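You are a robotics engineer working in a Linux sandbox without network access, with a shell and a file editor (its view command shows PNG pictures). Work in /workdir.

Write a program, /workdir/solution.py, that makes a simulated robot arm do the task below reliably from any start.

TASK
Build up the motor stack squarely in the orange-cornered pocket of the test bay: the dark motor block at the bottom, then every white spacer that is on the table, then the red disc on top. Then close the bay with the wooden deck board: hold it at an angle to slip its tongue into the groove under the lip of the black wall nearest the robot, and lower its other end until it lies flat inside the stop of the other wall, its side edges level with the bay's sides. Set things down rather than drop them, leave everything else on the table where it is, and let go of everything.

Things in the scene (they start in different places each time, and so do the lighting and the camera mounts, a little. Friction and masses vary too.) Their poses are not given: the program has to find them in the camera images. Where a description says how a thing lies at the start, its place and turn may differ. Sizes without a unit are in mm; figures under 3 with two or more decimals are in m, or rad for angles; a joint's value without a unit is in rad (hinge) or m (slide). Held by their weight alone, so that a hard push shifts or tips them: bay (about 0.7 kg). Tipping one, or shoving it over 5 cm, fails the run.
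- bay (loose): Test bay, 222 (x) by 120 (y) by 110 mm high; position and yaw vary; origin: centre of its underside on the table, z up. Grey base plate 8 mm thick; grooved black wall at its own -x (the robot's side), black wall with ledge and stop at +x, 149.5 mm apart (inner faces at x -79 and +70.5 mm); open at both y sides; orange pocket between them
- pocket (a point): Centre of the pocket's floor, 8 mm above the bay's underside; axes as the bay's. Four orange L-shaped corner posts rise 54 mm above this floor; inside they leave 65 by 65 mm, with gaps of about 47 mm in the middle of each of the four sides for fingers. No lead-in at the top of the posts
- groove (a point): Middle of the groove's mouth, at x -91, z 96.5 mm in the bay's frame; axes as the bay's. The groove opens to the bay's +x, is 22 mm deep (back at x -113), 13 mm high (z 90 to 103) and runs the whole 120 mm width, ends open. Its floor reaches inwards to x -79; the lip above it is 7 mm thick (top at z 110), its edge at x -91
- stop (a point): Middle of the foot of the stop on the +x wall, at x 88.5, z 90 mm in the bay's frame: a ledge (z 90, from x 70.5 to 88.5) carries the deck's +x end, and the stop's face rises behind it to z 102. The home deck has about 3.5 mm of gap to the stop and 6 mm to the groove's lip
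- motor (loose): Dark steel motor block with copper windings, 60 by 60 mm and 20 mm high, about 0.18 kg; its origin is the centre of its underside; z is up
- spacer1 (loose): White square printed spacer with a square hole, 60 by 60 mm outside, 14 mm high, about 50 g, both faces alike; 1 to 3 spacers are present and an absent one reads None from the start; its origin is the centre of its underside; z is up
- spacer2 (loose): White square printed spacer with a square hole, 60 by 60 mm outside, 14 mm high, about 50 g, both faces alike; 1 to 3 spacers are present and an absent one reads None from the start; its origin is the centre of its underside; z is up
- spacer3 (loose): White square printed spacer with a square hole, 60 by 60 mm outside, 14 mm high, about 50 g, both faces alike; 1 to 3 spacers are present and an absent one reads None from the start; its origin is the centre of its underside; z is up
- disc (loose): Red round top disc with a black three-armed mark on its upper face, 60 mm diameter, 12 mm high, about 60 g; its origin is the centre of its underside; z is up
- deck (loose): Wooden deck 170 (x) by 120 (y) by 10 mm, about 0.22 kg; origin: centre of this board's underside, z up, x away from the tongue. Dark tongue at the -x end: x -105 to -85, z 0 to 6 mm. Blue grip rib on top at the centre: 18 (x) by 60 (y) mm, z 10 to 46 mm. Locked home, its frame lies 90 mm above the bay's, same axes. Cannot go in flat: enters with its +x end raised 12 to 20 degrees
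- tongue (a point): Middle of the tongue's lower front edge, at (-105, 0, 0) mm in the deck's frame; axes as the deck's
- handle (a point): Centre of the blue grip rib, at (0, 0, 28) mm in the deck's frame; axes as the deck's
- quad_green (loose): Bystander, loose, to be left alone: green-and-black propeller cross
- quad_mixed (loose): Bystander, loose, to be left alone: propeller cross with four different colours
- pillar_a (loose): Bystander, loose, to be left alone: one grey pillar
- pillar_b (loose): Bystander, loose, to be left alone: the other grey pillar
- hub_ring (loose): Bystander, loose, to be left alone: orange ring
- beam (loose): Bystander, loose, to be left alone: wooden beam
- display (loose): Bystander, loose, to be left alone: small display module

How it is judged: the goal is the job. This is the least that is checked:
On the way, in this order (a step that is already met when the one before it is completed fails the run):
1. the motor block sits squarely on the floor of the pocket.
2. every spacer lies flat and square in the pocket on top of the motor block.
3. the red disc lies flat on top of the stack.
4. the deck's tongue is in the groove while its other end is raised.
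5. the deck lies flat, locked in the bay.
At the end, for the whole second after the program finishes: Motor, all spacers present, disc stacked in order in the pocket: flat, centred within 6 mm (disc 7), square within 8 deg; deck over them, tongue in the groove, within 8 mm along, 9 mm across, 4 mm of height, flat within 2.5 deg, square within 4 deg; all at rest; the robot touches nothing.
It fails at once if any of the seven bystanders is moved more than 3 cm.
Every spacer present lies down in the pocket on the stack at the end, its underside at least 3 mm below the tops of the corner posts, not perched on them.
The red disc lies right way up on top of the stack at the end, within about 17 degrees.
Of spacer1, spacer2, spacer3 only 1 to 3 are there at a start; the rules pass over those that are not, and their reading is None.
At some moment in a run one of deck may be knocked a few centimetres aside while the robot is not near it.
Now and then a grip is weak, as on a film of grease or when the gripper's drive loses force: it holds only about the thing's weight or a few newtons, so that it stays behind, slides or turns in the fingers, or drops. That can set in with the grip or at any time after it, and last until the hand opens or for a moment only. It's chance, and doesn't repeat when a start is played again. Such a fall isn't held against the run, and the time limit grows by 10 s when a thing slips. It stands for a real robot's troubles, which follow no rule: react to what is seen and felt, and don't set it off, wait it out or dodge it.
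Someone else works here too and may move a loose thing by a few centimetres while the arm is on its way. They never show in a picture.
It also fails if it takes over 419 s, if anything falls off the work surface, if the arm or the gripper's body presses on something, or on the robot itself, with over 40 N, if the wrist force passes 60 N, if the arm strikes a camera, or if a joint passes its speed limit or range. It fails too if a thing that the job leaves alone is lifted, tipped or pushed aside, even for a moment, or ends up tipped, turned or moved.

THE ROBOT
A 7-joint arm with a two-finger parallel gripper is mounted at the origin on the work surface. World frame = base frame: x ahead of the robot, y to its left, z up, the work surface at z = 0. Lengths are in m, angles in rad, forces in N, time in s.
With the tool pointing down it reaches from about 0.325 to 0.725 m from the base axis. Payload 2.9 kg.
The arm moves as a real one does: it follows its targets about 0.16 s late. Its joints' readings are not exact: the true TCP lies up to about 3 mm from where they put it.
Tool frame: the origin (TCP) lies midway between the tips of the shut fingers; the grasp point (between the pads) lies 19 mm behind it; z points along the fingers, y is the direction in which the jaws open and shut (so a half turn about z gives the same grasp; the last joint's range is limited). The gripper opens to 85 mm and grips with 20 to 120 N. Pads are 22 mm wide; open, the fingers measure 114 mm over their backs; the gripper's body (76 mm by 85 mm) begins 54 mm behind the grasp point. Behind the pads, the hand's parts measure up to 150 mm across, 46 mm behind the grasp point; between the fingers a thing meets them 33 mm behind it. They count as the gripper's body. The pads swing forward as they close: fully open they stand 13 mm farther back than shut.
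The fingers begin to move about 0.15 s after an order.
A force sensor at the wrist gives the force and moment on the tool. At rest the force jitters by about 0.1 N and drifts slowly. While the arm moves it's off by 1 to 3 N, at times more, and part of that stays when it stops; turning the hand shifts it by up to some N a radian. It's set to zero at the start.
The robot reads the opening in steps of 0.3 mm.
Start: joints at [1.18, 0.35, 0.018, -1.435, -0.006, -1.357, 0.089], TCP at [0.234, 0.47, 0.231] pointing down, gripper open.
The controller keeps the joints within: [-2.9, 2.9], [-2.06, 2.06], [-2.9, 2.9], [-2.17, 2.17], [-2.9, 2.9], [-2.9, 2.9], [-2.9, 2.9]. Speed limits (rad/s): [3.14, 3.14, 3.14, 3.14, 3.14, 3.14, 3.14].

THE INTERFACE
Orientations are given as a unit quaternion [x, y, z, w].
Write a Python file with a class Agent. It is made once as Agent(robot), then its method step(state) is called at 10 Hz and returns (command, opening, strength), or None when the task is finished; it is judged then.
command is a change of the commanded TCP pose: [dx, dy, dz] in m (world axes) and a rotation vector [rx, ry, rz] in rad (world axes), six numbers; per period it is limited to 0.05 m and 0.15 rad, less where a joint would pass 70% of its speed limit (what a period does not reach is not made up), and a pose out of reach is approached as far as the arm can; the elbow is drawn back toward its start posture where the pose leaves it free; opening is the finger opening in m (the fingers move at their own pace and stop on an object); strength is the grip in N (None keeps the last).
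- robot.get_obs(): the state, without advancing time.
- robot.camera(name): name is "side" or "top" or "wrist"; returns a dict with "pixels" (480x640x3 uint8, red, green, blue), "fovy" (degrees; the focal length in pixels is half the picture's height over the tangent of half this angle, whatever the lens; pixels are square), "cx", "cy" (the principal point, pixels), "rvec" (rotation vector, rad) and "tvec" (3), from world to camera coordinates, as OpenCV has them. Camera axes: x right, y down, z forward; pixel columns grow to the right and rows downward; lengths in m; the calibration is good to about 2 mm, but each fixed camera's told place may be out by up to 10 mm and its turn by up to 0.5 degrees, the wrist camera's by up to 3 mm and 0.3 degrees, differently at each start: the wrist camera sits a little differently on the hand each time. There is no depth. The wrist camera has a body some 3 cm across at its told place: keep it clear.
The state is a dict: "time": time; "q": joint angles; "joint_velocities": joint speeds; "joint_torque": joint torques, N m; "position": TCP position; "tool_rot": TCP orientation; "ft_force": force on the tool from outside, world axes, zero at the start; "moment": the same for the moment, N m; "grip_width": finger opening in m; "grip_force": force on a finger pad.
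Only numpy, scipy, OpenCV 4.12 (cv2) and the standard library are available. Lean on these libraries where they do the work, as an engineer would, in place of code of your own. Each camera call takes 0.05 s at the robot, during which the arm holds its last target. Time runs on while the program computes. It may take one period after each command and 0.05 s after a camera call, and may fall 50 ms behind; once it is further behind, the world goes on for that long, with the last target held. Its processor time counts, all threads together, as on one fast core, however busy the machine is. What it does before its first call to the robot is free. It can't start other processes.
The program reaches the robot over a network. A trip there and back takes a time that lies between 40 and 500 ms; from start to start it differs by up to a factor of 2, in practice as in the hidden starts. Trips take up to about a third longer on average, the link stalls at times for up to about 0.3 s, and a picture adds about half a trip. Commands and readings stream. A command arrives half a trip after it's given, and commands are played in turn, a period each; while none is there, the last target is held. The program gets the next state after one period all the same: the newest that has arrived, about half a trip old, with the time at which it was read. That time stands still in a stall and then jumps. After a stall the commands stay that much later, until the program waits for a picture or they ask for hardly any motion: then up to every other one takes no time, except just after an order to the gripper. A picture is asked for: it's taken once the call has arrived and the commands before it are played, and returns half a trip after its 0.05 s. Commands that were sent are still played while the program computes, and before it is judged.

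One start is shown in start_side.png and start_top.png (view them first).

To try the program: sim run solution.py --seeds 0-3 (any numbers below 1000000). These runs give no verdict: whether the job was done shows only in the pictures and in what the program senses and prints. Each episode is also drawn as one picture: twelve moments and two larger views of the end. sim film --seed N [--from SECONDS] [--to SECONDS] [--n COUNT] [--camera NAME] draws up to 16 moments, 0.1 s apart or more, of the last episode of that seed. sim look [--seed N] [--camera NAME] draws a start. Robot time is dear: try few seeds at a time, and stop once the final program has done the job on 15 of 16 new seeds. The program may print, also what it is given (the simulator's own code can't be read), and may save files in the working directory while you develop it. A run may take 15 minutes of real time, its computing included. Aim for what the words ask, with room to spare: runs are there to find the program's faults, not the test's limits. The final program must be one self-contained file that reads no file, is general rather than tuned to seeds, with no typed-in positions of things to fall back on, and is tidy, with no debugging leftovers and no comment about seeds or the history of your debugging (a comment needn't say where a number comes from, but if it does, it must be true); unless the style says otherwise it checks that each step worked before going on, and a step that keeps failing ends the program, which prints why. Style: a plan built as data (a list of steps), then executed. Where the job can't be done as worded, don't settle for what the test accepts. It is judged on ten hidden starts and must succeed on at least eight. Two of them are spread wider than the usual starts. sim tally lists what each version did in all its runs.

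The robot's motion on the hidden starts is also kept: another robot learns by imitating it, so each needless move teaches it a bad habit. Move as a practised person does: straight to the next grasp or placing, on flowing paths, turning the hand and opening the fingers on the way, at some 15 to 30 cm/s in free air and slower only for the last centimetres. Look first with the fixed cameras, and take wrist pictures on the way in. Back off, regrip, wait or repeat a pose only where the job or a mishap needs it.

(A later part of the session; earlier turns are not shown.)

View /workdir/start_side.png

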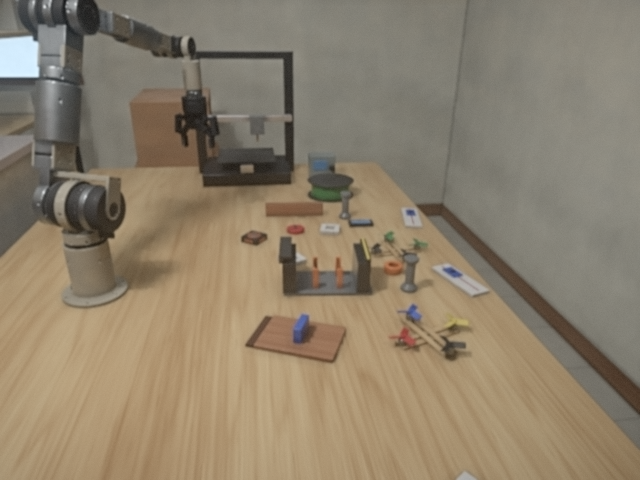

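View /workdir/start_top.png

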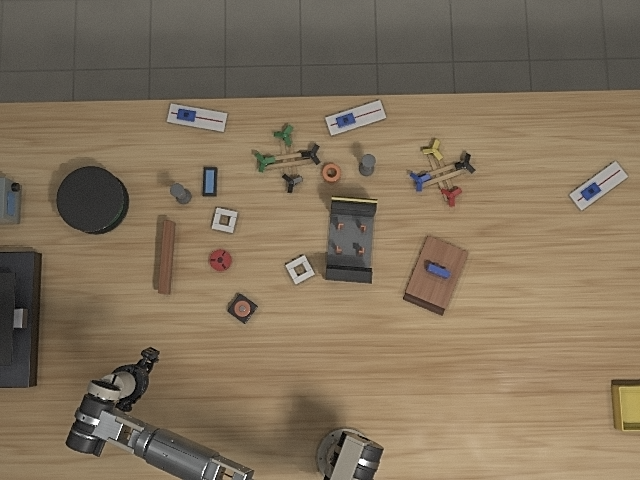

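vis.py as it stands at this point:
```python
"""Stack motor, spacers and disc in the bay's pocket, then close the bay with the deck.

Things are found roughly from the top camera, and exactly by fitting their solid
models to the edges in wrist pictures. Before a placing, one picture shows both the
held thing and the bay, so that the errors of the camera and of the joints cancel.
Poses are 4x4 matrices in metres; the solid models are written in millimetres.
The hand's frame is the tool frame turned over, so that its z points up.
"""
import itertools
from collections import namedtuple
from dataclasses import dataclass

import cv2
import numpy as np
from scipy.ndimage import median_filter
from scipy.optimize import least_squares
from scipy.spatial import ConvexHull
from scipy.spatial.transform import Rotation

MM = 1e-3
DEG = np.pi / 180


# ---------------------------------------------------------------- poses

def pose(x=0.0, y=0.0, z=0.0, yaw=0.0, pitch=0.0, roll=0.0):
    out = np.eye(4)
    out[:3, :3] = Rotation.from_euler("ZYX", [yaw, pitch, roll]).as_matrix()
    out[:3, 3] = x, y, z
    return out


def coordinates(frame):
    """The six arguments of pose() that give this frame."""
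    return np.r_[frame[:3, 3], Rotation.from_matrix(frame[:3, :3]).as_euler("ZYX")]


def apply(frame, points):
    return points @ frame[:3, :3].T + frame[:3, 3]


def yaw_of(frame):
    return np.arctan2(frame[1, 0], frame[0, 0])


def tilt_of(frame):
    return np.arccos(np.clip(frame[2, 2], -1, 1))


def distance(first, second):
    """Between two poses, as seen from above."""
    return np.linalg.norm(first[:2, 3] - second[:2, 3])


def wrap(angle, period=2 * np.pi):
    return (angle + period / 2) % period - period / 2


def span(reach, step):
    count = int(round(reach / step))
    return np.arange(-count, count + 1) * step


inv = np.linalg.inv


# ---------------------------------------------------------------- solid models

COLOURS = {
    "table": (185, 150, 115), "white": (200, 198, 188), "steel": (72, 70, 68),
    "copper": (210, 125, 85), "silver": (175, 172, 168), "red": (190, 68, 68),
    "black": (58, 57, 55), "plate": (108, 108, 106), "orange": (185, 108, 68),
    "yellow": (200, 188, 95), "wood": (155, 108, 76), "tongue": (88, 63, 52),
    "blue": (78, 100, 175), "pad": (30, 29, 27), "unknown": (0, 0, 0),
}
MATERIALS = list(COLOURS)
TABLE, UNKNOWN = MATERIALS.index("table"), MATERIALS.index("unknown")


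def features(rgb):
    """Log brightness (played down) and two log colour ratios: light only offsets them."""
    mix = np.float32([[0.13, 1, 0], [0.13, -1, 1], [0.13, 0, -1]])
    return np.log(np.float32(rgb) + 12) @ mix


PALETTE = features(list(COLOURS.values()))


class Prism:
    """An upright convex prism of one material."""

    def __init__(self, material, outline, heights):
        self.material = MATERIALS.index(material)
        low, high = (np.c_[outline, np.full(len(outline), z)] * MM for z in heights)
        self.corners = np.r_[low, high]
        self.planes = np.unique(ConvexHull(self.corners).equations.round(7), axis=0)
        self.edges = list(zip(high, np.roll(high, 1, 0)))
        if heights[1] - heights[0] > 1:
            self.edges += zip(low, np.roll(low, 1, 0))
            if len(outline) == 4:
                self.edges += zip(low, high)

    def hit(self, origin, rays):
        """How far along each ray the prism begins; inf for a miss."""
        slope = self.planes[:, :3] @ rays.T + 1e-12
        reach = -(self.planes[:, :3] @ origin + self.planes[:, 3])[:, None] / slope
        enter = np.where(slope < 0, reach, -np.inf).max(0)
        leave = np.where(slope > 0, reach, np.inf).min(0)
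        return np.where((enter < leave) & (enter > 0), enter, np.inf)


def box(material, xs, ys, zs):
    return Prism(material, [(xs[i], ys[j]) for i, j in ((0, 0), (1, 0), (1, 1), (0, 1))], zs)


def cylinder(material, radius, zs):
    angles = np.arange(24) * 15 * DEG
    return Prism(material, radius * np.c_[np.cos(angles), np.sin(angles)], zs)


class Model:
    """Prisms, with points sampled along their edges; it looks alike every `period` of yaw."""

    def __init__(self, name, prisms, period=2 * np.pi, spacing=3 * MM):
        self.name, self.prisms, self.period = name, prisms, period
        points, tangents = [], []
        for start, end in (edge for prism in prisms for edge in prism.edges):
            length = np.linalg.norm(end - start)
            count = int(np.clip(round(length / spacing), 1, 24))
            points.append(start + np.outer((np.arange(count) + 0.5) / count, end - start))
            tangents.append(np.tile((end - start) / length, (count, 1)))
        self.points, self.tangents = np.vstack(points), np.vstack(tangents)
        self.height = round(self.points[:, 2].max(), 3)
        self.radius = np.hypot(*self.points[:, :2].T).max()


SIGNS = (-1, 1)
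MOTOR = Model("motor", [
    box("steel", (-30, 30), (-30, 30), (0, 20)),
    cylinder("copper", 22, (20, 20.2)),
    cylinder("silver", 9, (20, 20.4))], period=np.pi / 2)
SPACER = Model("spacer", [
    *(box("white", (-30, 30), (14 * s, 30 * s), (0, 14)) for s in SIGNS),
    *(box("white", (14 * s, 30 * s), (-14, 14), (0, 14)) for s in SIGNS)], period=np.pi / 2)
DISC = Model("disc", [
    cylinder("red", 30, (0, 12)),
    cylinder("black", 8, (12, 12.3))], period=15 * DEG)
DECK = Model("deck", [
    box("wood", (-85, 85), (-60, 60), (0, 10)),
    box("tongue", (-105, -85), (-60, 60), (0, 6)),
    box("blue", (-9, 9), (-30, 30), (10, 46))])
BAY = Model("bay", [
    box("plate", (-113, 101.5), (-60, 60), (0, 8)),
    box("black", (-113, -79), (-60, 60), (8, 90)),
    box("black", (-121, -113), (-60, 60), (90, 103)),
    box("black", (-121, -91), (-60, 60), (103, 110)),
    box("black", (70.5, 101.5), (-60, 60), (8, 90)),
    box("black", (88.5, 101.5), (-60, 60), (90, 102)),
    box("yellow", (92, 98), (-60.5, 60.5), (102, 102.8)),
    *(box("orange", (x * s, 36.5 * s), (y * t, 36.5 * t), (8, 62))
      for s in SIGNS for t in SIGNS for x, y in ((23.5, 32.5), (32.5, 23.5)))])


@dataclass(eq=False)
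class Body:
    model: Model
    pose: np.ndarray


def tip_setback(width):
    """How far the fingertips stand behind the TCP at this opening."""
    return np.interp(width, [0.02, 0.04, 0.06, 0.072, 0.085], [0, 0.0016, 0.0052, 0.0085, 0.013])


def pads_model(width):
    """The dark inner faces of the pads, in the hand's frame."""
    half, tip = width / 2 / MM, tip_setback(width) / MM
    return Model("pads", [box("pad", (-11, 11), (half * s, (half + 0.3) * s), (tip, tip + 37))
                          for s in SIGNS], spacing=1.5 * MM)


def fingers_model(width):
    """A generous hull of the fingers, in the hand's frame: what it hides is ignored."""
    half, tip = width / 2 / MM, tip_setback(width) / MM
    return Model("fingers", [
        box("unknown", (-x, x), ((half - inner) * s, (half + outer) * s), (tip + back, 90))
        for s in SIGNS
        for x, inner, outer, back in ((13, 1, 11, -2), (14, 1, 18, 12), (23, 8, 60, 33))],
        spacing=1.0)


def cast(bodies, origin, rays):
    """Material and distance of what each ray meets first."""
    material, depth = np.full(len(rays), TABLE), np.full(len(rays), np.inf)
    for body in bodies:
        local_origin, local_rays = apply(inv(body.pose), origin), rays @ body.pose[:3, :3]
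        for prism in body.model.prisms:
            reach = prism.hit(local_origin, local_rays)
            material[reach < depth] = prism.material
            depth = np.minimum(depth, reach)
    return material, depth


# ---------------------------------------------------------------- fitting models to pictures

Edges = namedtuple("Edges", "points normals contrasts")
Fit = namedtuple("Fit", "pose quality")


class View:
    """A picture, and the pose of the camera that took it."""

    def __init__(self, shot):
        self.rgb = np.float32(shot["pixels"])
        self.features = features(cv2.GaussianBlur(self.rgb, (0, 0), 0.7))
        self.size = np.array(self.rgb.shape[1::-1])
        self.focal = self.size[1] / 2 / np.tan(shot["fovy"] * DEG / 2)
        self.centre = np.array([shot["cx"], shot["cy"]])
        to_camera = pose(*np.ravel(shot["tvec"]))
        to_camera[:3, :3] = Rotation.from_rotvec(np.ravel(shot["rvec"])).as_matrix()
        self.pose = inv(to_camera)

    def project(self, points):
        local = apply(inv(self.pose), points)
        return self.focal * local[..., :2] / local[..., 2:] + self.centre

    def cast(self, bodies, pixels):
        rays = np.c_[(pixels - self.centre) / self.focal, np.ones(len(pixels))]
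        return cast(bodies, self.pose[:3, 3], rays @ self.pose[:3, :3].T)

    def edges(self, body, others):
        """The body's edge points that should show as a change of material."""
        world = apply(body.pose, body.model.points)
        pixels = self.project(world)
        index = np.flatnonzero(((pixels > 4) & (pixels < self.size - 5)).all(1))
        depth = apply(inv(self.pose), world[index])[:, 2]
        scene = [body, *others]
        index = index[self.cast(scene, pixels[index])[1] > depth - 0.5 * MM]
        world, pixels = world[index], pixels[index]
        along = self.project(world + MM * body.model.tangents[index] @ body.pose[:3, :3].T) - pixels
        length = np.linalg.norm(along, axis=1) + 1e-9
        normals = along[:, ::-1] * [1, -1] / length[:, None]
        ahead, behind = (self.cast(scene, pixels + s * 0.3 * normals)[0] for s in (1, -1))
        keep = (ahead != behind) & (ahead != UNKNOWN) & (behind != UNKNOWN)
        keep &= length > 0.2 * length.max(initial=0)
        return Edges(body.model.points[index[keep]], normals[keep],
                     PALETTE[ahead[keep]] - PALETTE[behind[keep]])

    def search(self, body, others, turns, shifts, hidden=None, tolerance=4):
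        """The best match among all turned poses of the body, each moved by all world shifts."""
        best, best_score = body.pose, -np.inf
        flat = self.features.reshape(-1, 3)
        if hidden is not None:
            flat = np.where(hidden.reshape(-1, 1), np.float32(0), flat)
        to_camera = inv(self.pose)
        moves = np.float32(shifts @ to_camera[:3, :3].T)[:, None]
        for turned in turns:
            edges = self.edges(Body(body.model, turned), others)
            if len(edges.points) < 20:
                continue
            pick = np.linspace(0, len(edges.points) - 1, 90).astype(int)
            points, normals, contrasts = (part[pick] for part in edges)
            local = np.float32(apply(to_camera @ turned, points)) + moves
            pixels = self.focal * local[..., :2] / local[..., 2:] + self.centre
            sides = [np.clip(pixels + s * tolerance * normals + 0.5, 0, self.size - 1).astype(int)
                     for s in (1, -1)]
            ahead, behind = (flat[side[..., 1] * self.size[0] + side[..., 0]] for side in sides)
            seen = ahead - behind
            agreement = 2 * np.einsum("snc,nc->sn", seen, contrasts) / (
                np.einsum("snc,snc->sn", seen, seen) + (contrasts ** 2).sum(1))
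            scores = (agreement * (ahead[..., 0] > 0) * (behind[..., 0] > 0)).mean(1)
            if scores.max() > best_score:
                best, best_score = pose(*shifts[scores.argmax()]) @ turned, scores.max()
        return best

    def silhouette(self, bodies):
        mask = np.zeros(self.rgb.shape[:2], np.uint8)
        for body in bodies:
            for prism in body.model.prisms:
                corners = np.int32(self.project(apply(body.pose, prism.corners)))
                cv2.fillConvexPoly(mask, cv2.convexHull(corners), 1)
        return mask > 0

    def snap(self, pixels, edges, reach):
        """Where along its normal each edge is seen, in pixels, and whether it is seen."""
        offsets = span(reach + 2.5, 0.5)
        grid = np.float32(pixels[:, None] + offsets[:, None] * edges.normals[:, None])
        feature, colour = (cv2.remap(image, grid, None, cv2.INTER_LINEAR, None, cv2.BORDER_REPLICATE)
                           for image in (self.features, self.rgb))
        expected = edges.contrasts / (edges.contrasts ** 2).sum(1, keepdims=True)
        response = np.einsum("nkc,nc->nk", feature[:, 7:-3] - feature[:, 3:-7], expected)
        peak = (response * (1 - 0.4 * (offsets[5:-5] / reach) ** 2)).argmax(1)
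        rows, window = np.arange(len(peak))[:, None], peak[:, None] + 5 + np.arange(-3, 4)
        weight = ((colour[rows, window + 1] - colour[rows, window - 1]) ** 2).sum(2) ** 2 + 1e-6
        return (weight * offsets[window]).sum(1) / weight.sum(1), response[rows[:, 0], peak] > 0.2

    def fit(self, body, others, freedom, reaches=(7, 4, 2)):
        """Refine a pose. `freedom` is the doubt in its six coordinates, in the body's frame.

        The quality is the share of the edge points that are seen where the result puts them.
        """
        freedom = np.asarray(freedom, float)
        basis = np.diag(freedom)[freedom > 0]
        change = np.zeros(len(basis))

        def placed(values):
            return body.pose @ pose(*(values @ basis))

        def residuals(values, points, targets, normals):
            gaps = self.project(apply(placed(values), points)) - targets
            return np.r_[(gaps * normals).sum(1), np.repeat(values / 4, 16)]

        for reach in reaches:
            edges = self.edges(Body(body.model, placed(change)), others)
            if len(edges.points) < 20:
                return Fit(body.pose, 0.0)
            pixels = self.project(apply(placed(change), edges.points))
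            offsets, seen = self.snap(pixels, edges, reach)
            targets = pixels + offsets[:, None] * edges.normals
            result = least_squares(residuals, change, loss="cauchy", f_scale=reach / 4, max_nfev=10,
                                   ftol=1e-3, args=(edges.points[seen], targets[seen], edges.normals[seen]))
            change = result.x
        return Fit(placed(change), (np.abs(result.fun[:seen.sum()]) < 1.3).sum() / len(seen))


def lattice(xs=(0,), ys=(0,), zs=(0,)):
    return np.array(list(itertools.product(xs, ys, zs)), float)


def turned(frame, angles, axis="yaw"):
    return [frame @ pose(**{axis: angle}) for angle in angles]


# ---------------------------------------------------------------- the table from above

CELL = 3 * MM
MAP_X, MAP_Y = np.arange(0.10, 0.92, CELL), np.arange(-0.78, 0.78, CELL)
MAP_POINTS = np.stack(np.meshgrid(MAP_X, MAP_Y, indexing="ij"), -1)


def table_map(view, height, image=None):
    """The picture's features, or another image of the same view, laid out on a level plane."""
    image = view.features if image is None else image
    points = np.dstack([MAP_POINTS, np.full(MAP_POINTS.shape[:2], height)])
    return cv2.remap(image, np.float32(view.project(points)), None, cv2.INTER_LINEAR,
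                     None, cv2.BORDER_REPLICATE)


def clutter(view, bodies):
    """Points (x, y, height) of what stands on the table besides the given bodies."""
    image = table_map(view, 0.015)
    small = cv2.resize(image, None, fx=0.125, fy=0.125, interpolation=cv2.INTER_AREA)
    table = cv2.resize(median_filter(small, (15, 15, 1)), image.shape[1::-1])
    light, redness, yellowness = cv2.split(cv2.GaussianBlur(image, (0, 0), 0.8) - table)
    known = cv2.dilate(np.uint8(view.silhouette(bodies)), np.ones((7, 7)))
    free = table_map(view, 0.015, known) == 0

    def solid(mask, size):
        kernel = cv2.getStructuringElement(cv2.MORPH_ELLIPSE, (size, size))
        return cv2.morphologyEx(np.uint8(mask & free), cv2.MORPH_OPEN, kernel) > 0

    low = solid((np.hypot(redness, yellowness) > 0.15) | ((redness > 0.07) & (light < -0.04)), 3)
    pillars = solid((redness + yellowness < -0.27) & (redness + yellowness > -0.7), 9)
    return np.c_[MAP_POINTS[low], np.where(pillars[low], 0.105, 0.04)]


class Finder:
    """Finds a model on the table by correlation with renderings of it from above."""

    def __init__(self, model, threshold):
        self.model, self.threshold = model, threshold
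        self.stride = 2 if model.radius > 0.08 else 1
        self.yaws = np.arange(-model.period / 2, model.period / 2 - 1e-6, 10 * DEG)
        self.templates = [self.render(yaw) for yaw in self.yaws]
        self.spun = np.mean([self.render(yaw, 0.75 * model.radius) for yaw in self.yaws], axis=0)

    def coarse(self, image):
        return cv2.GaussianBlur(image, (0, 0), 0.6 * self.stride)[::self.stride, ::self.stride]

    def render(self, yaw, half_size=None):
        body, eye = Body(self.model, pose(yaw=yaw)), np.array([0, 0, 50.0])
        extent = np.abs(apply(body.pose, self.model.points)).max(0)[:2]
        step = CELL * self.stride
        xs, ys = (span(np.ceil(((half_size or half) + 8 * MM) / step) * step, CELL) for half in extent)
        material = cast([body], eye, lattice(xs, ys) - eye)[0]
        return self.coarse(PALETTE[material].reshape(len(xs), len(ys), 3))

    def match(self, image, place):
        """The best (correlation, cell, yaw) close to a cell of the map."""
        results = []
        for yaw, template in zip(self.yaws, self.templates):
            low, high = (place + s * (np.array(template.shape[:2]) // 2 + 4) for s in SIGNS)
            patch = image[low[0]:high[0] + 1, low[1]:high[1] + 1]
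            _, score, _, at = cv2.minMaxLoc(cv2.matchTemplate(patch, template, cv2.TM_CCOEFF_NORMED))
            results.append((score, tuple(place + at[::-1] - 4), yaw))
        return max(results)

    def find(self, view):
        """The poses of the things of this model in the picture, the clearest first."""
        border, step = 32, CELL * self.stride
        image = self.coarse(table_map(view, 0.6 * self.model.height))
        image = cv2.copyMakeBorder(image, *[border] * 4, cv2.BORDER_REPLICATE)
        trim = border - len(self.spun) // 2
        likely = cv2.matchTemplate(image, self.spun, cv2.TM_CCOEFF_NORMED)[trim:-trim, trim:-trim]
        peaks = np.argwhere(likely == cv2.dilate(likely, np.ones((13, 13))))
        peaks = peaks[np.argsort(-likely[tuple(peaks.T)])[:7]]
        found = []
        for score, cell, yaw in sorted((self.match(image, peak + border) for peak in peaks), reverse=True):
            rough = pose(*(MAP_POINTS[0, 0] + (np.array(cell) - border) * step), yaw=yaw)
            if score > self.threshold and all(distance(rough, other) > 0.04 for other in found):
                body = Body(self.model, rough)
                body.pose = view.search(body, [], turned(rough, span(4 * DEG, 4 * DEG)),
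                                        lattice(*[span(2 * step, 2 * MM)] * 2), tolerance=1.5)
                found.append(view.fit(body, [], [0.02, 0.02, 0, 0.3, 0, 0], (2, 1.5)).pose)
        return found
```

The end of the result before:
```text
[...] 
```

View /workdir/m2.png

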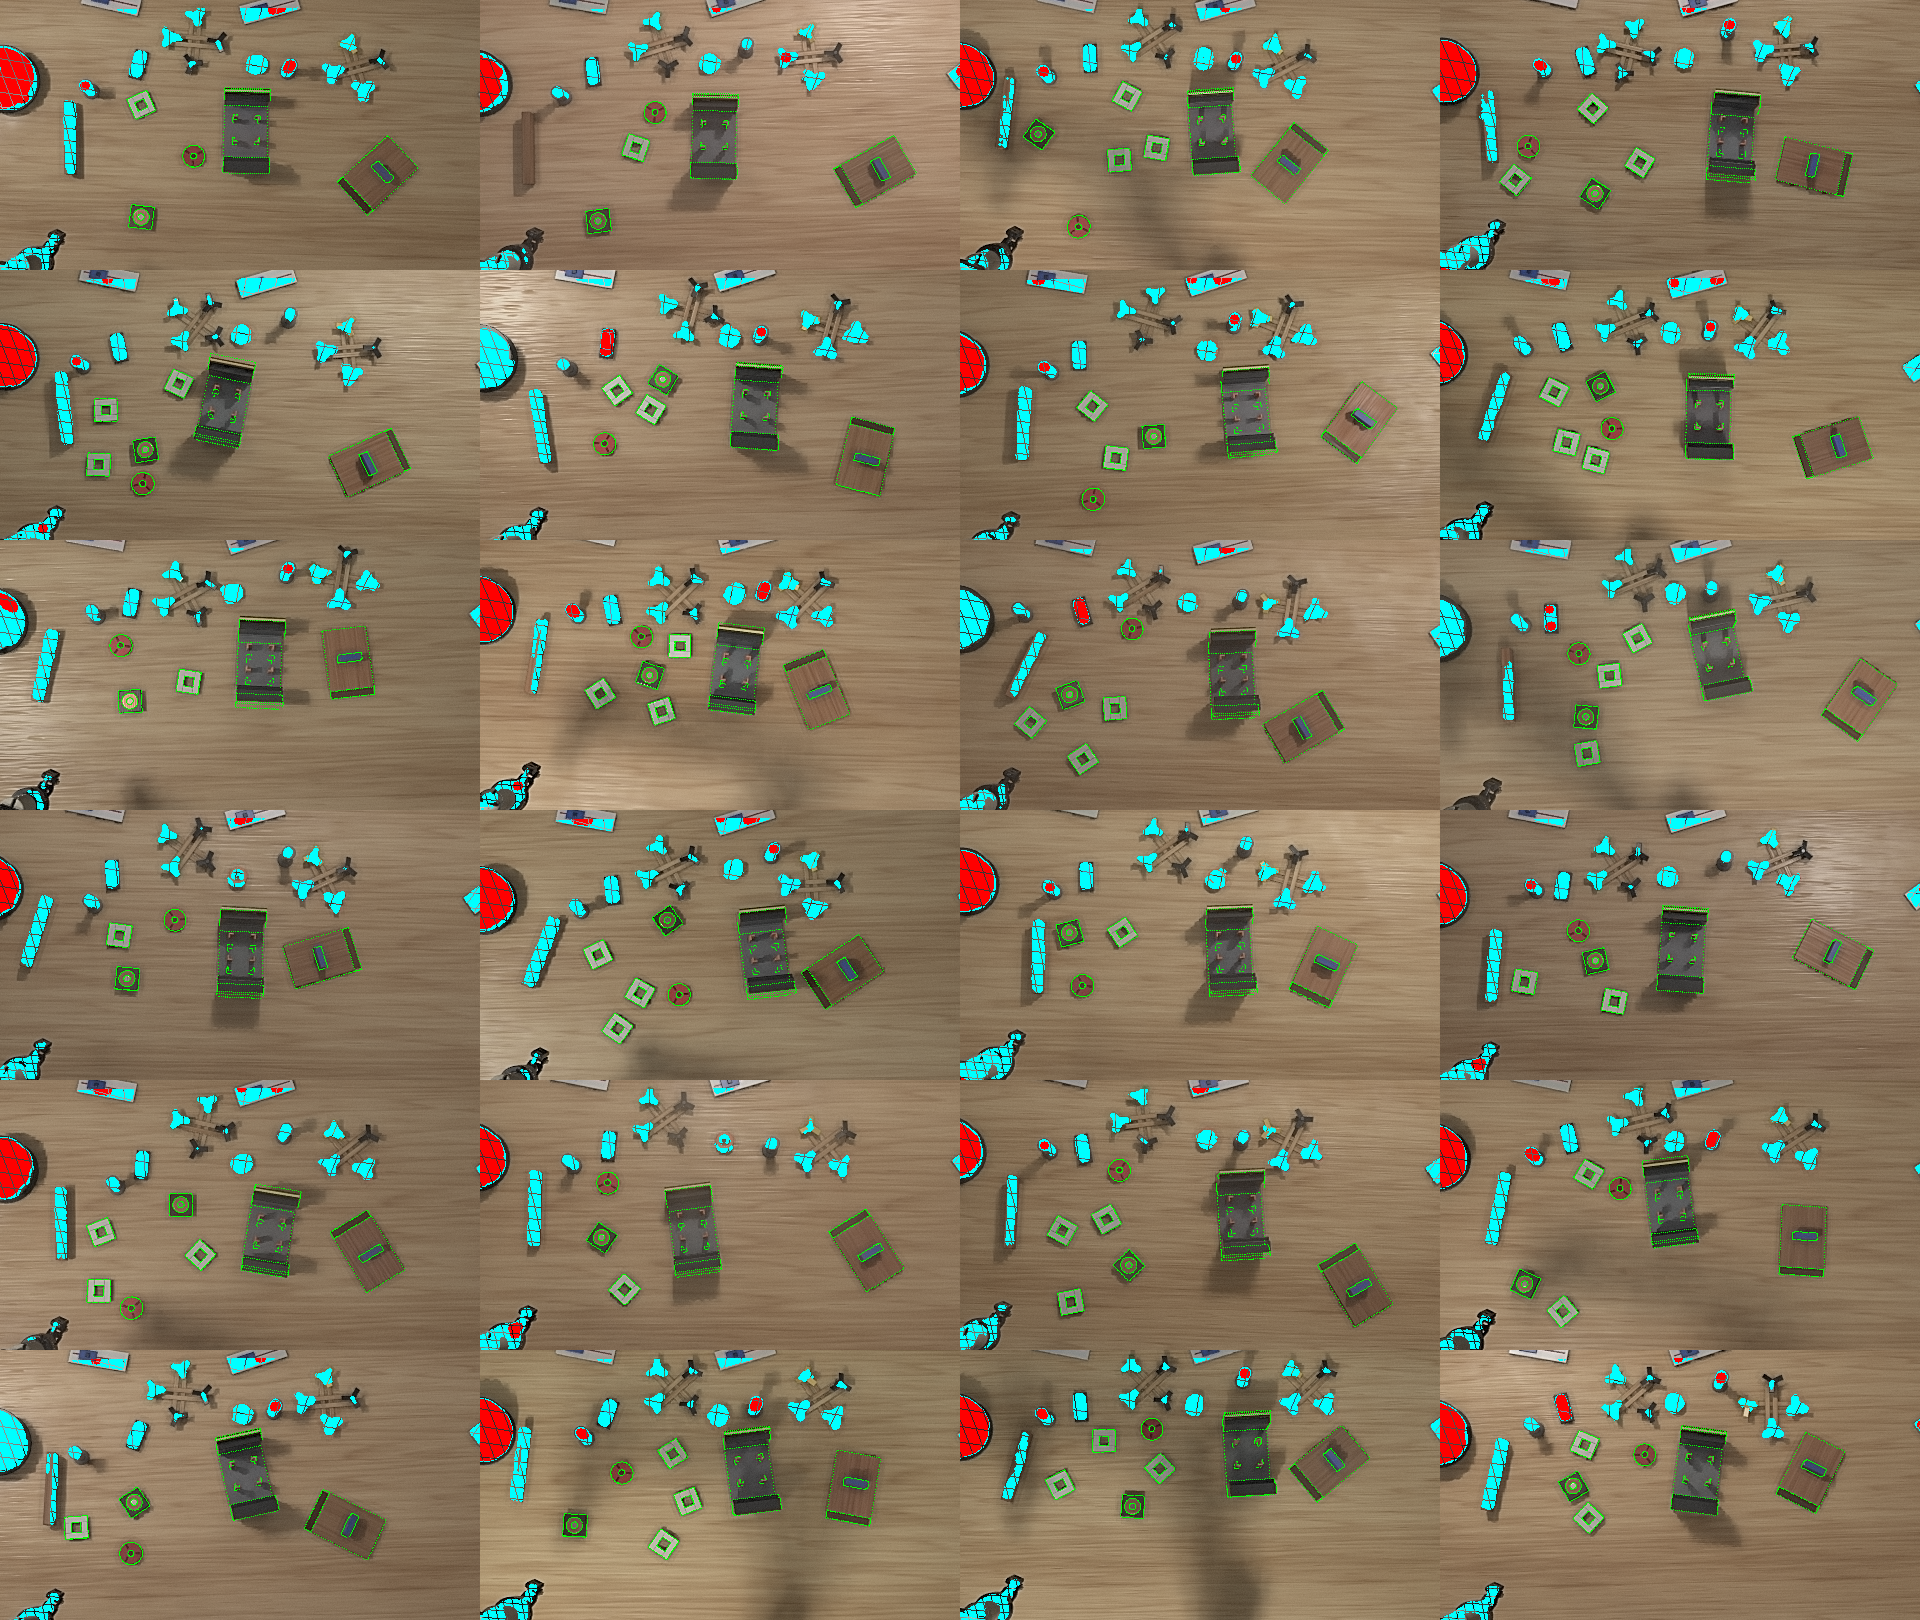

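```bash
cd /workdir; python3 - <<'E'
s=open('vis.py').read()
a=s.index('    low = solid(');b=s.index('\n\nclass Finder')
s=s[:a]+'''    coloured, brown = np.hypot(redness, yellowness) > 0.14, (redness > 0.045) & (light < -0.07)
    blue = cv2.dilate(np.uint8(solid(redness + yellowness < -0.62, 3)), np.ones((13, 13))) > 0
    pillars = solid((redness + yellowness < -0.17) & (light < 0.05) & ~blue, 7)
    taken = pillars | solid(coloured | brown | (light < -0.27), 3)
    return np.c_[MAP_POINTS[taken], np.where(pillars[taken], 0.105, 0.04)]
'''+s[b:]
s=s.replace('''    def find(self, view):
        """The poses of the things of this model in the picture, the clearest first."""''','''    def find(self, view, most=1):
        """The poses of the things of this model in the picture, the clearest first."""''')
s=s.replace("            if score > self.threshold and all(","            if score < self.threshold or len(found) == most:\n                break\n            if all(").replace("[:7]]","[:most + 4]]")
open('vis.py','w').write(s)
E
cat > ctl.py <<'E'


# ---------------------------------------------------------------- motion

FAST, APPROACH, SLOW, CREEP = 0.28, 0.16, 0.05, 0.015     # m/s
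ACCELERATION = 0.7
PERIOD = 0.1
METRIC = np.array([1, 1, 1, 0.22, 0.22, 0.22])            # path length per metre or radian
WRIST_RANGE = 2.6                                         # usable yaw about the radial direction
TURN_OVER = pose(roll=np.pi)

Waypoint = namedtuple("Waypoint", "pose speed blend", defaults=(FAST, 0.05))


class Mishap(Exception):
    """A step did not work."""


def hand_coordinates(hand):
    """Coordinates of a hand pose, with the yaw unwrapped as the last joint reaches it."""
    out = coordinates(hand)
    radial = np.arctan2(out[1], out[0])
    out[3] = radial + wrap(out[3] - radial)
    return out


def at_height(frame, height):
    return pose(z=height - frame[2, 3]) @ frame


def trajectory(start, waypoints):
    """Hand poses, one a period, along the waypoints with rounded corners, from rest to rest."""
    knots, kept = [hand_coordinates(start) * METRIC], []
    for waypoint in waypoints:
        knot = hand_coordinates(waypoint.pose) * METRIC
        if np.linalg.norm(knot - knots[-1]) > 0.05 * MM:
            knots.append(knot)
            kept.append(waypoint)
    if not kept:
        return []
    t = np.linspace(0, 1, 41)[1:, None]
    path, limit = [knots[0][None]], [[0.0]]
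    for i, waypoint in enumerate(kept, 1):
        enter = leave = corner = knots[i]
        if i < len(kept):
            back, on = path[-1][-1] - corner, knots[i + 1] - corner
            enter = corner + back * min(0.9, waypoint.blend / np.linalg.norm(back))
            leave = corner + on * min(0.5, waypoint.blend / np.linalg.norm(on))
        path.append(path[-1][-1] * (1 - t) + enter * t)
        limit.append(np.full(len(t), waypoint.speed))
        if i < len(kept):
            path.append(enter * (1 - t) ** 2 + 2 * corner * t * (1 - t) + leave * t ** 2)
            limit.append(np.linspace(waypoint.speed, kept[i].speed, len(t)))
    path, speed = np.vstack(path), np.concatenate(limit)
    steps = np.linalg.norm(np.diff(path, axis=0), axis=1)
    bend = np.linalg.norm(np.diff(np.diff(path, axis=0) / steps[:, None], axis=0), axis=1)
    speed[1:-1] = np.minimum(speed[1:-1], np.sqrt(ACCELERATION * (steps[1:] + steps[:-1]) / (bend + 1e-9)))
    speed[-1] = 0
    for i in range(len(steps)):
        speed[i + 1] = min(speed[i + 1], np.sqrt(speed[i] ** 2 + 2 * ACCELERATION * steps[i]))
    for i in reversed(range(len(steps))):
        speed[i] = min(speed[i], np.sqrt(speed[i + 1] ** 2 + 2 * ACCELERATION * steps[i]))
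    times = np.r_[0, np.cumsum(2 * steps / (speed[1:] + speed[:-1]))]
    ticks = np.linspace(0, times[-1], int(np.ceil(times[-1] / PERIOD)) + 1)[1:]
    return [pose(*row / METRIC) for row in make_interp_spline(times, path, k=1)(ticks)]


class Arm:
    """Keeps the commanded hand pose. Its generators yield one command a period."""

    def __init__(self, state):
        self.state = state
        self.target = self.hand
        self.opening, self.strength = state["grip_width"], None

    @property
    def hand(self):
        tool = pose(*self.state["position"])
        tool[:3, :3] = Rotation.from_quat(self.state["tool_rot"]).as_matrix()
        return tool @ TURN_OVER

    @property
    def force(self):
        return np.array(self.state["ft_force"])

    @property
    def width(self):
        return self.state["grip_width"]

    def command(self, target):
        turn = Rotation.from_matrix(target[:3, :3] @ self.target[:3, :3].T).as_rotvec()
        change = np.r_[target[:3, 3] - self.target[:3, 3], turn]
        self.target = target
        return change, self.opening, self.strength

    def move(self, waypoints, *checks):
        for target in trajectory(self.target, waypoints):
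            for check in checks:
                check()
            yield self.command(target)

    def wait(self, seconds, until=lambda: False):
        """Hold still until the condition is met; returns whether it was."""
        for _ in range(round(seconds / PERIOD)):
            if until():
                return True
            yield self.command(self.target)
        return until()

    def bump_check(self, limit):
        """A check that fails once the wrist force has changed by more than the limit."""
        before = self.force

        def check():
            if np.linalg.norm(self.force - before) > limit:
                raise Mishap("the hand met something on its way")
        return check


# ---------------------------------------------------------------- the job

LOOK_HEIGHT = 0.11                 # of the TCP; the open fingertips then clear bay and pillars
CARRY_HEIGHT = 0.123               # of a carried thing's underside
POCKET_FLOOR, POST_TOP, LEDGE = 0.008, 0.062, 0.090
TONGUE_X = -0.105
ENTRY_TILT = 15 * DEG
GOOD_FIT = 0.5
MAX_TRIES = 5

Grip = namedtuple("Grip", "width opening height strength yaws")
PART_GRIP = Grip(0.060, 0.080, -0.0015, 25, np.arange(4) * np.pi / 2)
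GRIPS = {
    MOTOR: PART_GRIP._replace(height=0.0),
    SPACER: PART_GRIP,
    DISC: PART_GRIP._replace(yaws=np.arange(24) * 15 * DEG),
    DECK: Grip(0.018, 0.050, 0.015, 50, [-np.pi / 2, np.pi / 2]),
}

Step = namedtuple("Step", "action body")


def clearance(hand, opening, obstacles):
    """The least gap between the open hand, coming straight down, and points (x, y, height)."""
    x, y, z = apply(inv(hand), obstacles).T
    up = z - tip_setback(opening)
    gaps = np.c_[np.abs(x) - np.interp(up, [0, 0.03, 0.04, 0.06, 0.065], [0.011, 0.012, 0.02, 0.022, 0.043]),
                 np.abs(y) - opening / 2 - np.interp(up, [0, 0.012, 0.035, 0.052], [0.008, 0.011, 0.015, 0.033])]
    outside = np.linalg.norm(np.maximum(gaps, 0), axis=1) + np.minimum(gaps.max(1), 0)
    return outside[z > 0.002].min(initial=1.0)


def deck_pose(bay, tongue_x, tongue_z, tilt):
    """The deck's pose with its tongue's edge at a place in the bay and its far end raised."""
    return bay @ pose(tongue_x, 0, tongue_z, pitch=-tilt) @ pose(-TONGUE_X)


class Agent:
    def __init__(self, robot):
        cv2.setNumThreads(1)
        self.robot = robot
        self.finders = {model: Finder(model, threshold) for model, threshold in
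                        ((MOTOR, 0.45), (SPACER, 0.6), (DISC, 0.7), (DECK, 0.6), (BAY, 0.6))}
        self.arm = None
        self.program = self.run()
        self.mount = None              # the wrist camera's told pose in the hand's frame
        self.mount_error = 0.0         # its true offset along the jaws
        self.bay = None
        self.loose, self.placed = [], []
        self.clutter = None
        self.top_errors = [np.zeros(3)]
        self.grasp = None              # the held thing's pose in the hand's frame

    def step(self, state):
        self.arm = self.arm or Arm(state)
        self.arm.state = state
        return next(self.program, None)

    # ---- plan and execution

    def make_plan(self):
        plan = []
        for body in self.loose:
            placing = self.slip_in if body.model is DECK else self.lower_in
            plan += [Step(action, body) for action in (self.reach, self.grip, self.carry, placing, self.let_go)]
        return plan

    def run(self):
        try:
            self.survey()
            yield from self.execute(self.make_plan())
            print("Done: the stack is built and the deck is home.")
        except Mishap as mishap:
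            print(f"Stopped: {mishap}")

    def execute(self, plan):
        """Run the steps; after a mishap, start over with the thing that it befell."""
        index, failures = 0, Counter()
        while index < len(plan):
            action, body = plan[index]
            try:
                if body not in self.placed:
                    yield from action(body)
                index += 1
            except Mishap as mishap:
                reason = f"{action.__name__} ({body.model.name}): {mishap}"
                failures[body] += 1
                if failures[body] >= MAX_TRIES:
                    raise Mishap(f"{MAX_TRIES} tries failed, the last in {reason}") from None
                print(f"{self.arm.state['time']:.1f} s, trying again after {reason}")
                yield from self.recover(body)
                index = [step.body for step in plan].index(body)

    # ---- seeing

    def survey(self):
        """Find everything from above, and measure the wrist camera's offset on the pads."""
        top = View(self.robot.camera("top"))
        bodies = []
        for model in (BAY, MOTOR, SPACER, DISC, DECK):
            found = self.finders[model].find(top, 3 if model is SPACER else 1)
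            if not found:
                raise Mishap(f"the top camera shows no {model.name}")
            bodies += [Body(model, frame) for frame in found]
        self.bay, *self.loose = bodies
        self.clutter = clutter(top, bodies)
        self.clutter = self.clutter[np.linalg.norm(self.clutter[:, :2] - self.arm.hand[:2, 3], axis=1) > 0.15]
        self.loose[1:-2] = sorted(self.loose[1:-2], key=lambda body: -self.choose_grasp(body)[1])

        wrist = View(self.robot.camera("wrist"))
        hand = self.arm.hand
        self.mount = inv(hand) @ wrist.pose
        pads = Body(pads_model(self.arm.width), hand)
        pads.pose = wrist.search(pads, [], [hand], lattice(*[span(4 * MM, MM)] * 3))
        self.mount_error = -(inv(hand) @ wrist.fit(pads, [], [3 * MM] * 3 + [0] * 3).pose)[1, 3]

    def look(self):
        """A wrist picture, and the fingers (posed as the hand) when it was taken."""
        view = View(self.robot.camera("wrist"))
        self.arm.state = self.robot.get_obs()
        hand = view.pose @ inv(self.mount)
        view.pose = hand @ pose(y=self.mount_error) @ self.mount
        return view, Body(fingers_model(self.arm.width), hand)

    def locate(self, view, body, scene, hiding, height_doubt=0.0):
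        """Fit a body that lies flat, searching wider if it has been moved; None if not seen."""
        hidden, best = view.silhouette(hiding), Fit(None, GOOD_FIT)
        for reach, turn in ((0.015, 5 * DEG), (0.066, 30 * DEG)):
            turns = turned(body.pose, span(min(turn, body.model.period / 2), 5 * DEG))
            start = view.search(body, scene, turns, lattice(*[span(reach, 3 * MM)] * 2), hidden)
            fit = view.fit(Body(body.model, start), scene + hiding, [0.01, 0.01, height_doubt, 0.2, 0, 0])
            best = max(best, fit, key=lambda each: each.quality)
            if best.quality > 0.62:
                break
        return best.pose

    def locate_in_hand(self, view, body, fingers):
        """Fit the held body, which may have slid or turned between the pads."""
        grasp_yaw = yaw_of(self.grasp)
        expected = fingers.pose @ self.grasp
        scene = [fingers, self.bay, *self.placed]
        fit = view.fit(Body(body.model, expected), scene, [3 * MM, 3 * MM, 3 * MM, 0.02, 0, 0], (12, 7, 4, 2))
        if fit.quality < GOOD_FIT:
            raise Mishap("it has slipped in the fingers")
        return fit.pose

    # ---- geometry of the job

    def home(self, body):
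        """Where the body belongs."""
        stack = POCKET_FLOOR + sum(part.model.height for part in self.placed)
        return self.bay.pose @ pose(z=LEDGE if body.model is DECK else stack)

    def obstacles(self, body):
        others = [other for other in (self.bay, *self.loose) if other is not body]
        return np.vstack([self.clutter, *(apply(other.pose, other.model.points) for other in others)])

    def choose_grasp(self, body):
        """The hand pose with room for the fingers and little turning, and that room."""
        grip, obstacles, options = GRIPS[body.model], self.obstacles(body), []
        obstacles = obstacles[np.linalg.norm(obstacles[:, :2] - body.pose[:2, 3], axis=1) < 0.13]
        yaw_now = hand_coordinates(self.arm.target)[3]
        for turn in grip.yaws:
            hand = body.pose @ pose(z=grip.height, yaw=turn)
            x, y, _, yaw = hand_coordinates(hand)[:4]
            if abs(yaw - np.arctan2(y, x)) < WRIST_RANGE:
                yaw_home = yaw_of(self.bay.pose) + (turn if body.model is DECK else 0)
                room = clearance(hand, grip.opening, obstacles)
                turning = abs(yaw - yaw_now) + 1.05 * abs(yaw - yaw_home)
                options.append((min(room, 0.018) - 0.002 * turning, hand, room))
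        return max(options, key=lambda option: option[0])[1:]

    def correct_top_view(self, body, seen):
        """Shift what only the top camera has seen by its likely error."""
        if not self.placed and distance(seen, body.pose) < 0.022:
            shift = seen[:3, 3] - body.pose[:3, 3]
            self.clutter[:, :2] += shift[:2]
            for other in (self.bay, *self.loose):
                other.pose = pose(*shift[:2]) @ other.pose

    def holding_check(self, body):
        def check():
            if self.arm.width < GRIPS[body.model].width - 5 * MM:
                raise Mishap("it slipped out of the fingers")
            body.pose = self.arm.hand @ self.grasp
        return check

    # ---- steps

    def reach(self, body):
        """Fly over the body, look at it, and bring the open fingers down around it."""
        arm, grip = self.arm, GRIPS[body.model]
        arm.opening = grip.opening if body.model is not DECK else arm.opening
        hand, room = self.choose_grasp(body)
        for _ in range(2):
            above = at_height(hand, LOOK_HEIGHT + (0.02 if body.model is DECK else 0))
            rise = [Waypoint(at_height(arm.target, 0.14), FAST, 0.06)] if arm.target[2, 3] < 0.109 else []
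            yield from arm.move(rise + [Waypoint(above)])
            view, fingers = self.look()
            seen = self.locate(view, body, [self.bay], [fingers])
            if seen is None:
                raise Mishap("it is not where it was")
            self.correct_top_view(body, seen)
            body.pose = seen
            hand, room = self.choose_grasp(body)
            if abs(yaw_of(inv(above) @ hand)) < 35 * DEG:
                break
        arm.opening = np.clip(grip.opening + room - 0.01, grip.width + 7 * MM, grip.opening)
        yield from arm.move([Waypoint(at_height(hand, hand[2, 3] + 0.075), APPROACH, 0.03),
                             Waypoint(pose(z=0.012) @ hand, APPROACH, 0.01), Waypoint(hand, SLOW)],
                            arm.bump_check(10))

    def grip(self, body):
        arm, grip = self.arm, GRIPS[body.model]
        yield from arm.wait(PERIOD)
        arm.opening, arm.strength = 0.0, grip.strength
        yield from arm.wait(2, lambda: arm.width < grip.width + 2 * MM and arm.state["grip_force"] > 5)
        if abs(arm.width - grip.width) > 3 * MM:
            raise Mishap("the fingers did not close on it")
        x, _, z, yaw = coordinates(inv(arm.hand) @ body.pose)[:4]
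        self.grasp = pose(x, 0, z, np.sign(yaw) * np.pi / 2 if body.model is DECK else 0)

    def carry(self, body):
        """Bring the body over the bay and see both in one picture."""
        arm, holding = self.arm, self.holding_check(body)
        if body.model is DECK:
            # Held a little aside, so that the camera sees the bay past the deck's edge.
            above = deck_pose(self.bay.pose, -0.078, CARRY_HEIGHT + 0.005, ENTRY_TILT) @ inv(self.grasp) @ pose(-0.035)
        else:
            above = self.bay.pose @ pose(z=CARRY_HEIGHT) @ inv(self.grasp)
        lifted = at_height(arm.target, max(above[2, 3], CARRY_HEIGHT + 0.015 - self.grasp[2, 3]))
        yield from arm.move([Waypoint(lifted, FAST, 0.06), Waypoint(above)], holding)
        yield from arm.wait(PERIOD)
        view, fingers = self.look()
        holding()
        body.pose = self.locate_in_hand(view, body, fingers)
        self.grasp = inv(fingers.pose) @ body.pose
        seen = self.locate(view, self.bay, self.placed, [fingers, body], 3 * MM)
        if seen is None:
            raise Mishap("the bay is not where it was")
        for part in self.placed:
            part.pose = seen @ inv(self.bay.pose) @ part.pose
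        self.bay.pose = seen

    def lower_in(self, body):
        """Lower a part between the posts onto the stack."""
        def hand(height):
            return self.bay.pose @ pose(z=height) @ inv(self.grasp)

        seat = self.home(body) @ inv(self.grasp)
        yield from self.set_down(body, [
            Waypoint(hand(0.105), APPROACH, 0.015), Waypoint(hand(POST_TOP + 0.01), 0.1, 0.005),
            Waypoint(pose(z=0.004) @ seat, SLOW, 0.002), Waypoint(seat, CREEP)])

    def slip_in(self, body):
        """Slide the tilted deck's tongue under the lip, then pivot it down onto the ledge."""
        path = [(-0.081, 0.116, ENTRY_TILT, 0.12), (-0.084, 0.0945, ENTRY_TILT, SLOW),
                (-0.101, 0.0917, ENTRY_TILT, 0.03), (-0.104, 0.0915, 10 * DEG, SLOW),
                (TONGUE_X, 0.0915, 5 * DEG, SLOW), (TONGUE_X, 0.0912, 1 * DEG, 0.04),
                (TONGUE_X, LEDGE, 0, CREEP)]
        yield from self.set_down(body, [
            Waypoint(deck_pose(self.bay.pose, x, z, tilt) @ inv(self.grasp), speed, 0.005)
            for x, z, tilt, speed in path])

    def set_down(self, body, waypoints):
        """Follow the waypoints, and go on down until the support is felt."""
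        arm, checks = self.arm, (self.holding_check(body), self.arm.bump_check(20))
        hanging = arm.force[2]

        def supported():
            return arm.force[2] - hanging > 2

        yield from arm.move(waypoints, *checks)
        yield from arm.wait(0.8, lambda: supported() or arm.hand[2, 3] < arm.target[2, 3] + 1.2 * MM)
        for _ in range(20):
            if supported():
                return
            yield arm.command(pose(z=-0.25 * MM) @ arm.target)
        raise Mishap("no support was felt under it")

    def let_go(self, body):
        """Open the fingers and see that the body lies where it belongs."""
        arm = self.arm
        arm.opening, self.grasp = GRIPS[body.model].opening, None
        yield from arm.wait(2 * PERIOD)
        view, fingers = self.look()
        fit = view.fit(Body(body.model, self.home(body)), [fingers, self.bay, *self.placed],
                       [3 * MM] * 3 + [0.05] * 3, (12, 7, 4, 2))
        body.pose = self.home(body)
        self.loose.remove(body)
        self.placed.append(body)
        if body.model is DECK:
            yield from arm.move([Waypoint(pose(z=0.07) @ arm.target, APPROACH)])
E
sed -i 's/from collections import namedtuple/from collections import Counter, namedtuple/; s/from scipy.ndimage/from scipy.interpolate import make_interp_spline\nfrom scipy.ndimage/' vis.py
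cat > tail.py <<'E'

import pickle as _pk
np.set_printoptions(precision=1,suppress=True,linewidth=200)
_U=np.r_[[1e3]*3,[1/DEG]*3]
_A=Agent; _fit=View.fit; _G={}
def _f(self,body,others,freedom,*a):
    r=_fit(self,body,others,freedom,*a); ag=_G['a']
    if self.pose[2,3]<.5:
        ag.fits.append((len(ag.pics)-1,self.pose,body.model.name,body.pose,r.pose,r.quality,[(o.model.name,o.pose) for o in others],ag.arm.width,ag.cur,list(freedom)))
    return r
View.fit=_f
class _R:
    def __init__(s,r,a): s.r,s.a=r,a
    def get_obs(s): return s.r.get_obs()
    def camera(s,n):
        c=s.r.camera(n); s.a.pics.append((n,c,s.r.get_obs())); return c
class Agent(_A):
    def __init__(s,robot):
        s.pics,s.log,s.fits,s.cur=[],[],[],'survey'; _G['a']=s
        super().__init__(_R(robot,s))
    def make_plan(s):
        def w(a):
            def f(b):
                s.cur=a.__name__+':'+b.model.name
                try: yield from a(b)
                except Mishap: s.cur='recover:'+b.model.name; raise
            f.__name__=a.__name__; return f
        return [Step(w(a),b) for a,b in super().make_plan()]
    def step(s,st):
        c=None
        try:
            c=super().step(st); s.log.append((st,s.arm.target,s.cur,s.arm.opening))
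            if c is not None and '_inject' in globals(): c=_inject(s,st,c)
            return c
        finally:
            if c is None or len(s.log)%150==0:
                _pk.dump((s.log,s.pics,s.fits),open('d/last.pkl','wb'))
E
cat > go.sh <<'E'
#!/bin/bash
cat vis.py ctl.py > solution.py; cat solution.py tail.py $INJ > dev.py
for s in "$@"; do rm -f d/last.pkl; sim run dev.py --seeds $s | grep -v '^1 run'; mv d/last.pkl d/r$s$TAG.pkl; done
E
cat > show.py <<'E'
import sys,pickle,dbg,solution as M
from solution import *
np.set_printoptions(precision=1,suppress=True,linewidth=200)
U=np.r_[[1e3]*3,[1/DEG]*3]
MOD={m.name:m for m in (MOTOR,SPACER,DISC,DECK,BAY)}
def mk(n,p,w): return Body(fingers_model(w) if n=='fingers' else pads_model(w) if n=='pads' else MOD[n],p)
def load(s): return pickle.load(open(f'd/r{s}.pkl','rb'))
if __name__=='__main__':
  L,P,F=load(sys.argv[1])
  if len(sys.argv)>2:
    for st,T,cur,o in L:
        if float(sys.argv[2])<=st['time']<=float(sys.argv[3]): print(f"{st['time']:.2f} {cur:16s}",T[:3,3]*1e3,st['position']*1e3,st['ft_force'],f"o{o*1e3:.0f} w{st['grip_width']*1e3:.1f} g{st['grip_force']:.1f}")
  else:
    D={}
    for i,vp,n,p0,p,q,o,w,cur,fr in F:
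        print(i,f"{P[i][2]['time']:.1f} {cur:16s} {n:7s} q{q:.2f}",coordinates(p)*U,'d',coordinates(inv(p0)@p)*U)
        d=D.setdefault(i,[vp,{}])[1]
        if n not in d or q>d[n][0]: d[n]=(q,(mk(n,p,w),[mk(*x,w) for x in o]))
    I=[]
    for i,(vp,d) in D.items():
        if i<2: continue
        v=View(P[i][1]);v.pose=vp;I.append(dbg.draw(M,v,[x[1] for x in d.values()],1));cv2.putText(I[-1],str(i),(5,30),0,1,(255,255,255),2)
    dbg.mont(I,3 if len(I)<13 else 4,'m1.png')
E
chmod +x go.sh; time ./go.sh 0; python3 show.py 0
```

View /workdir/m1.png

```text
seed 0: stopped at 5.58 s: the program stopped with an error, or used up its computing time (5.58 s, 0.57 s of it while the program computed)
  peaks (forces smoothed over 0.04 s; joint_speed as a share of its limit): {'wrist_N': 6.7, 'joint_speed': 0.27}
  printed:
    Traceback (most recent call last):
      File "/workdir/dev.py", line 622, in execute
        yield from action(body)
      File "/workdir/dev.py", line 857, in f
        try: yield from a(b)
             ^^^^^^^^^^^^^^^
      File "/workdir/dev.py", line 771, in carry
        yield from arm.move([Waypoint(lifted, FAST, 0.06), Waypoint(above)], holding)
      File "/workdir/dev.py", line 519, in move
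        check()
        ~~~~~^^
      File "/workdir/dev.py", line 723, in check
        raise Mishap("it slipped out of the fingers")
    program.Mishap: it slipped out of the fingers
    
    During handling of the above exception, another exception occurred:
    
    Traceback (most recent call last):
      File "/workdir/dev.py", line 864, in step
        c=super().step(st); s.log.append((st,s.arm.target,s.cur,s.arm.opening))
      File "/workdir/dev.py", line 596, in step
        return next(self.program, None)
      File "/workdir/dev.py", line 610, in run
        yield from self.execute(self.make_plan())
      File "/workdir/dev.py", line 630, in execute
        yield from self.recover(body)
                   ^^^^^^^^^^^^
    AttributeError: 'Agent' object has no attribute 'recover'
    5.5 s, trying again after carry (motor): it slipped out of the fingers
seed 0 drawn, picture: /workdir/pics/film_4_0.png
1 1.2 survey           pads    q0.51 [235.3 469.5 234.7  63.5  -0.1   0.1] d [ 0.  -0.7  0.7  0.   0.  -0. ]
2 3.0 reach:motor      motor   q0.64 [435.8 332.8   0.   -4.    0.    0. ] d [ 0.4  0.3  0.  -2.   0.   0. ]

real	0m30.639s
user	0m0.055s
sys	0m0.041s
```

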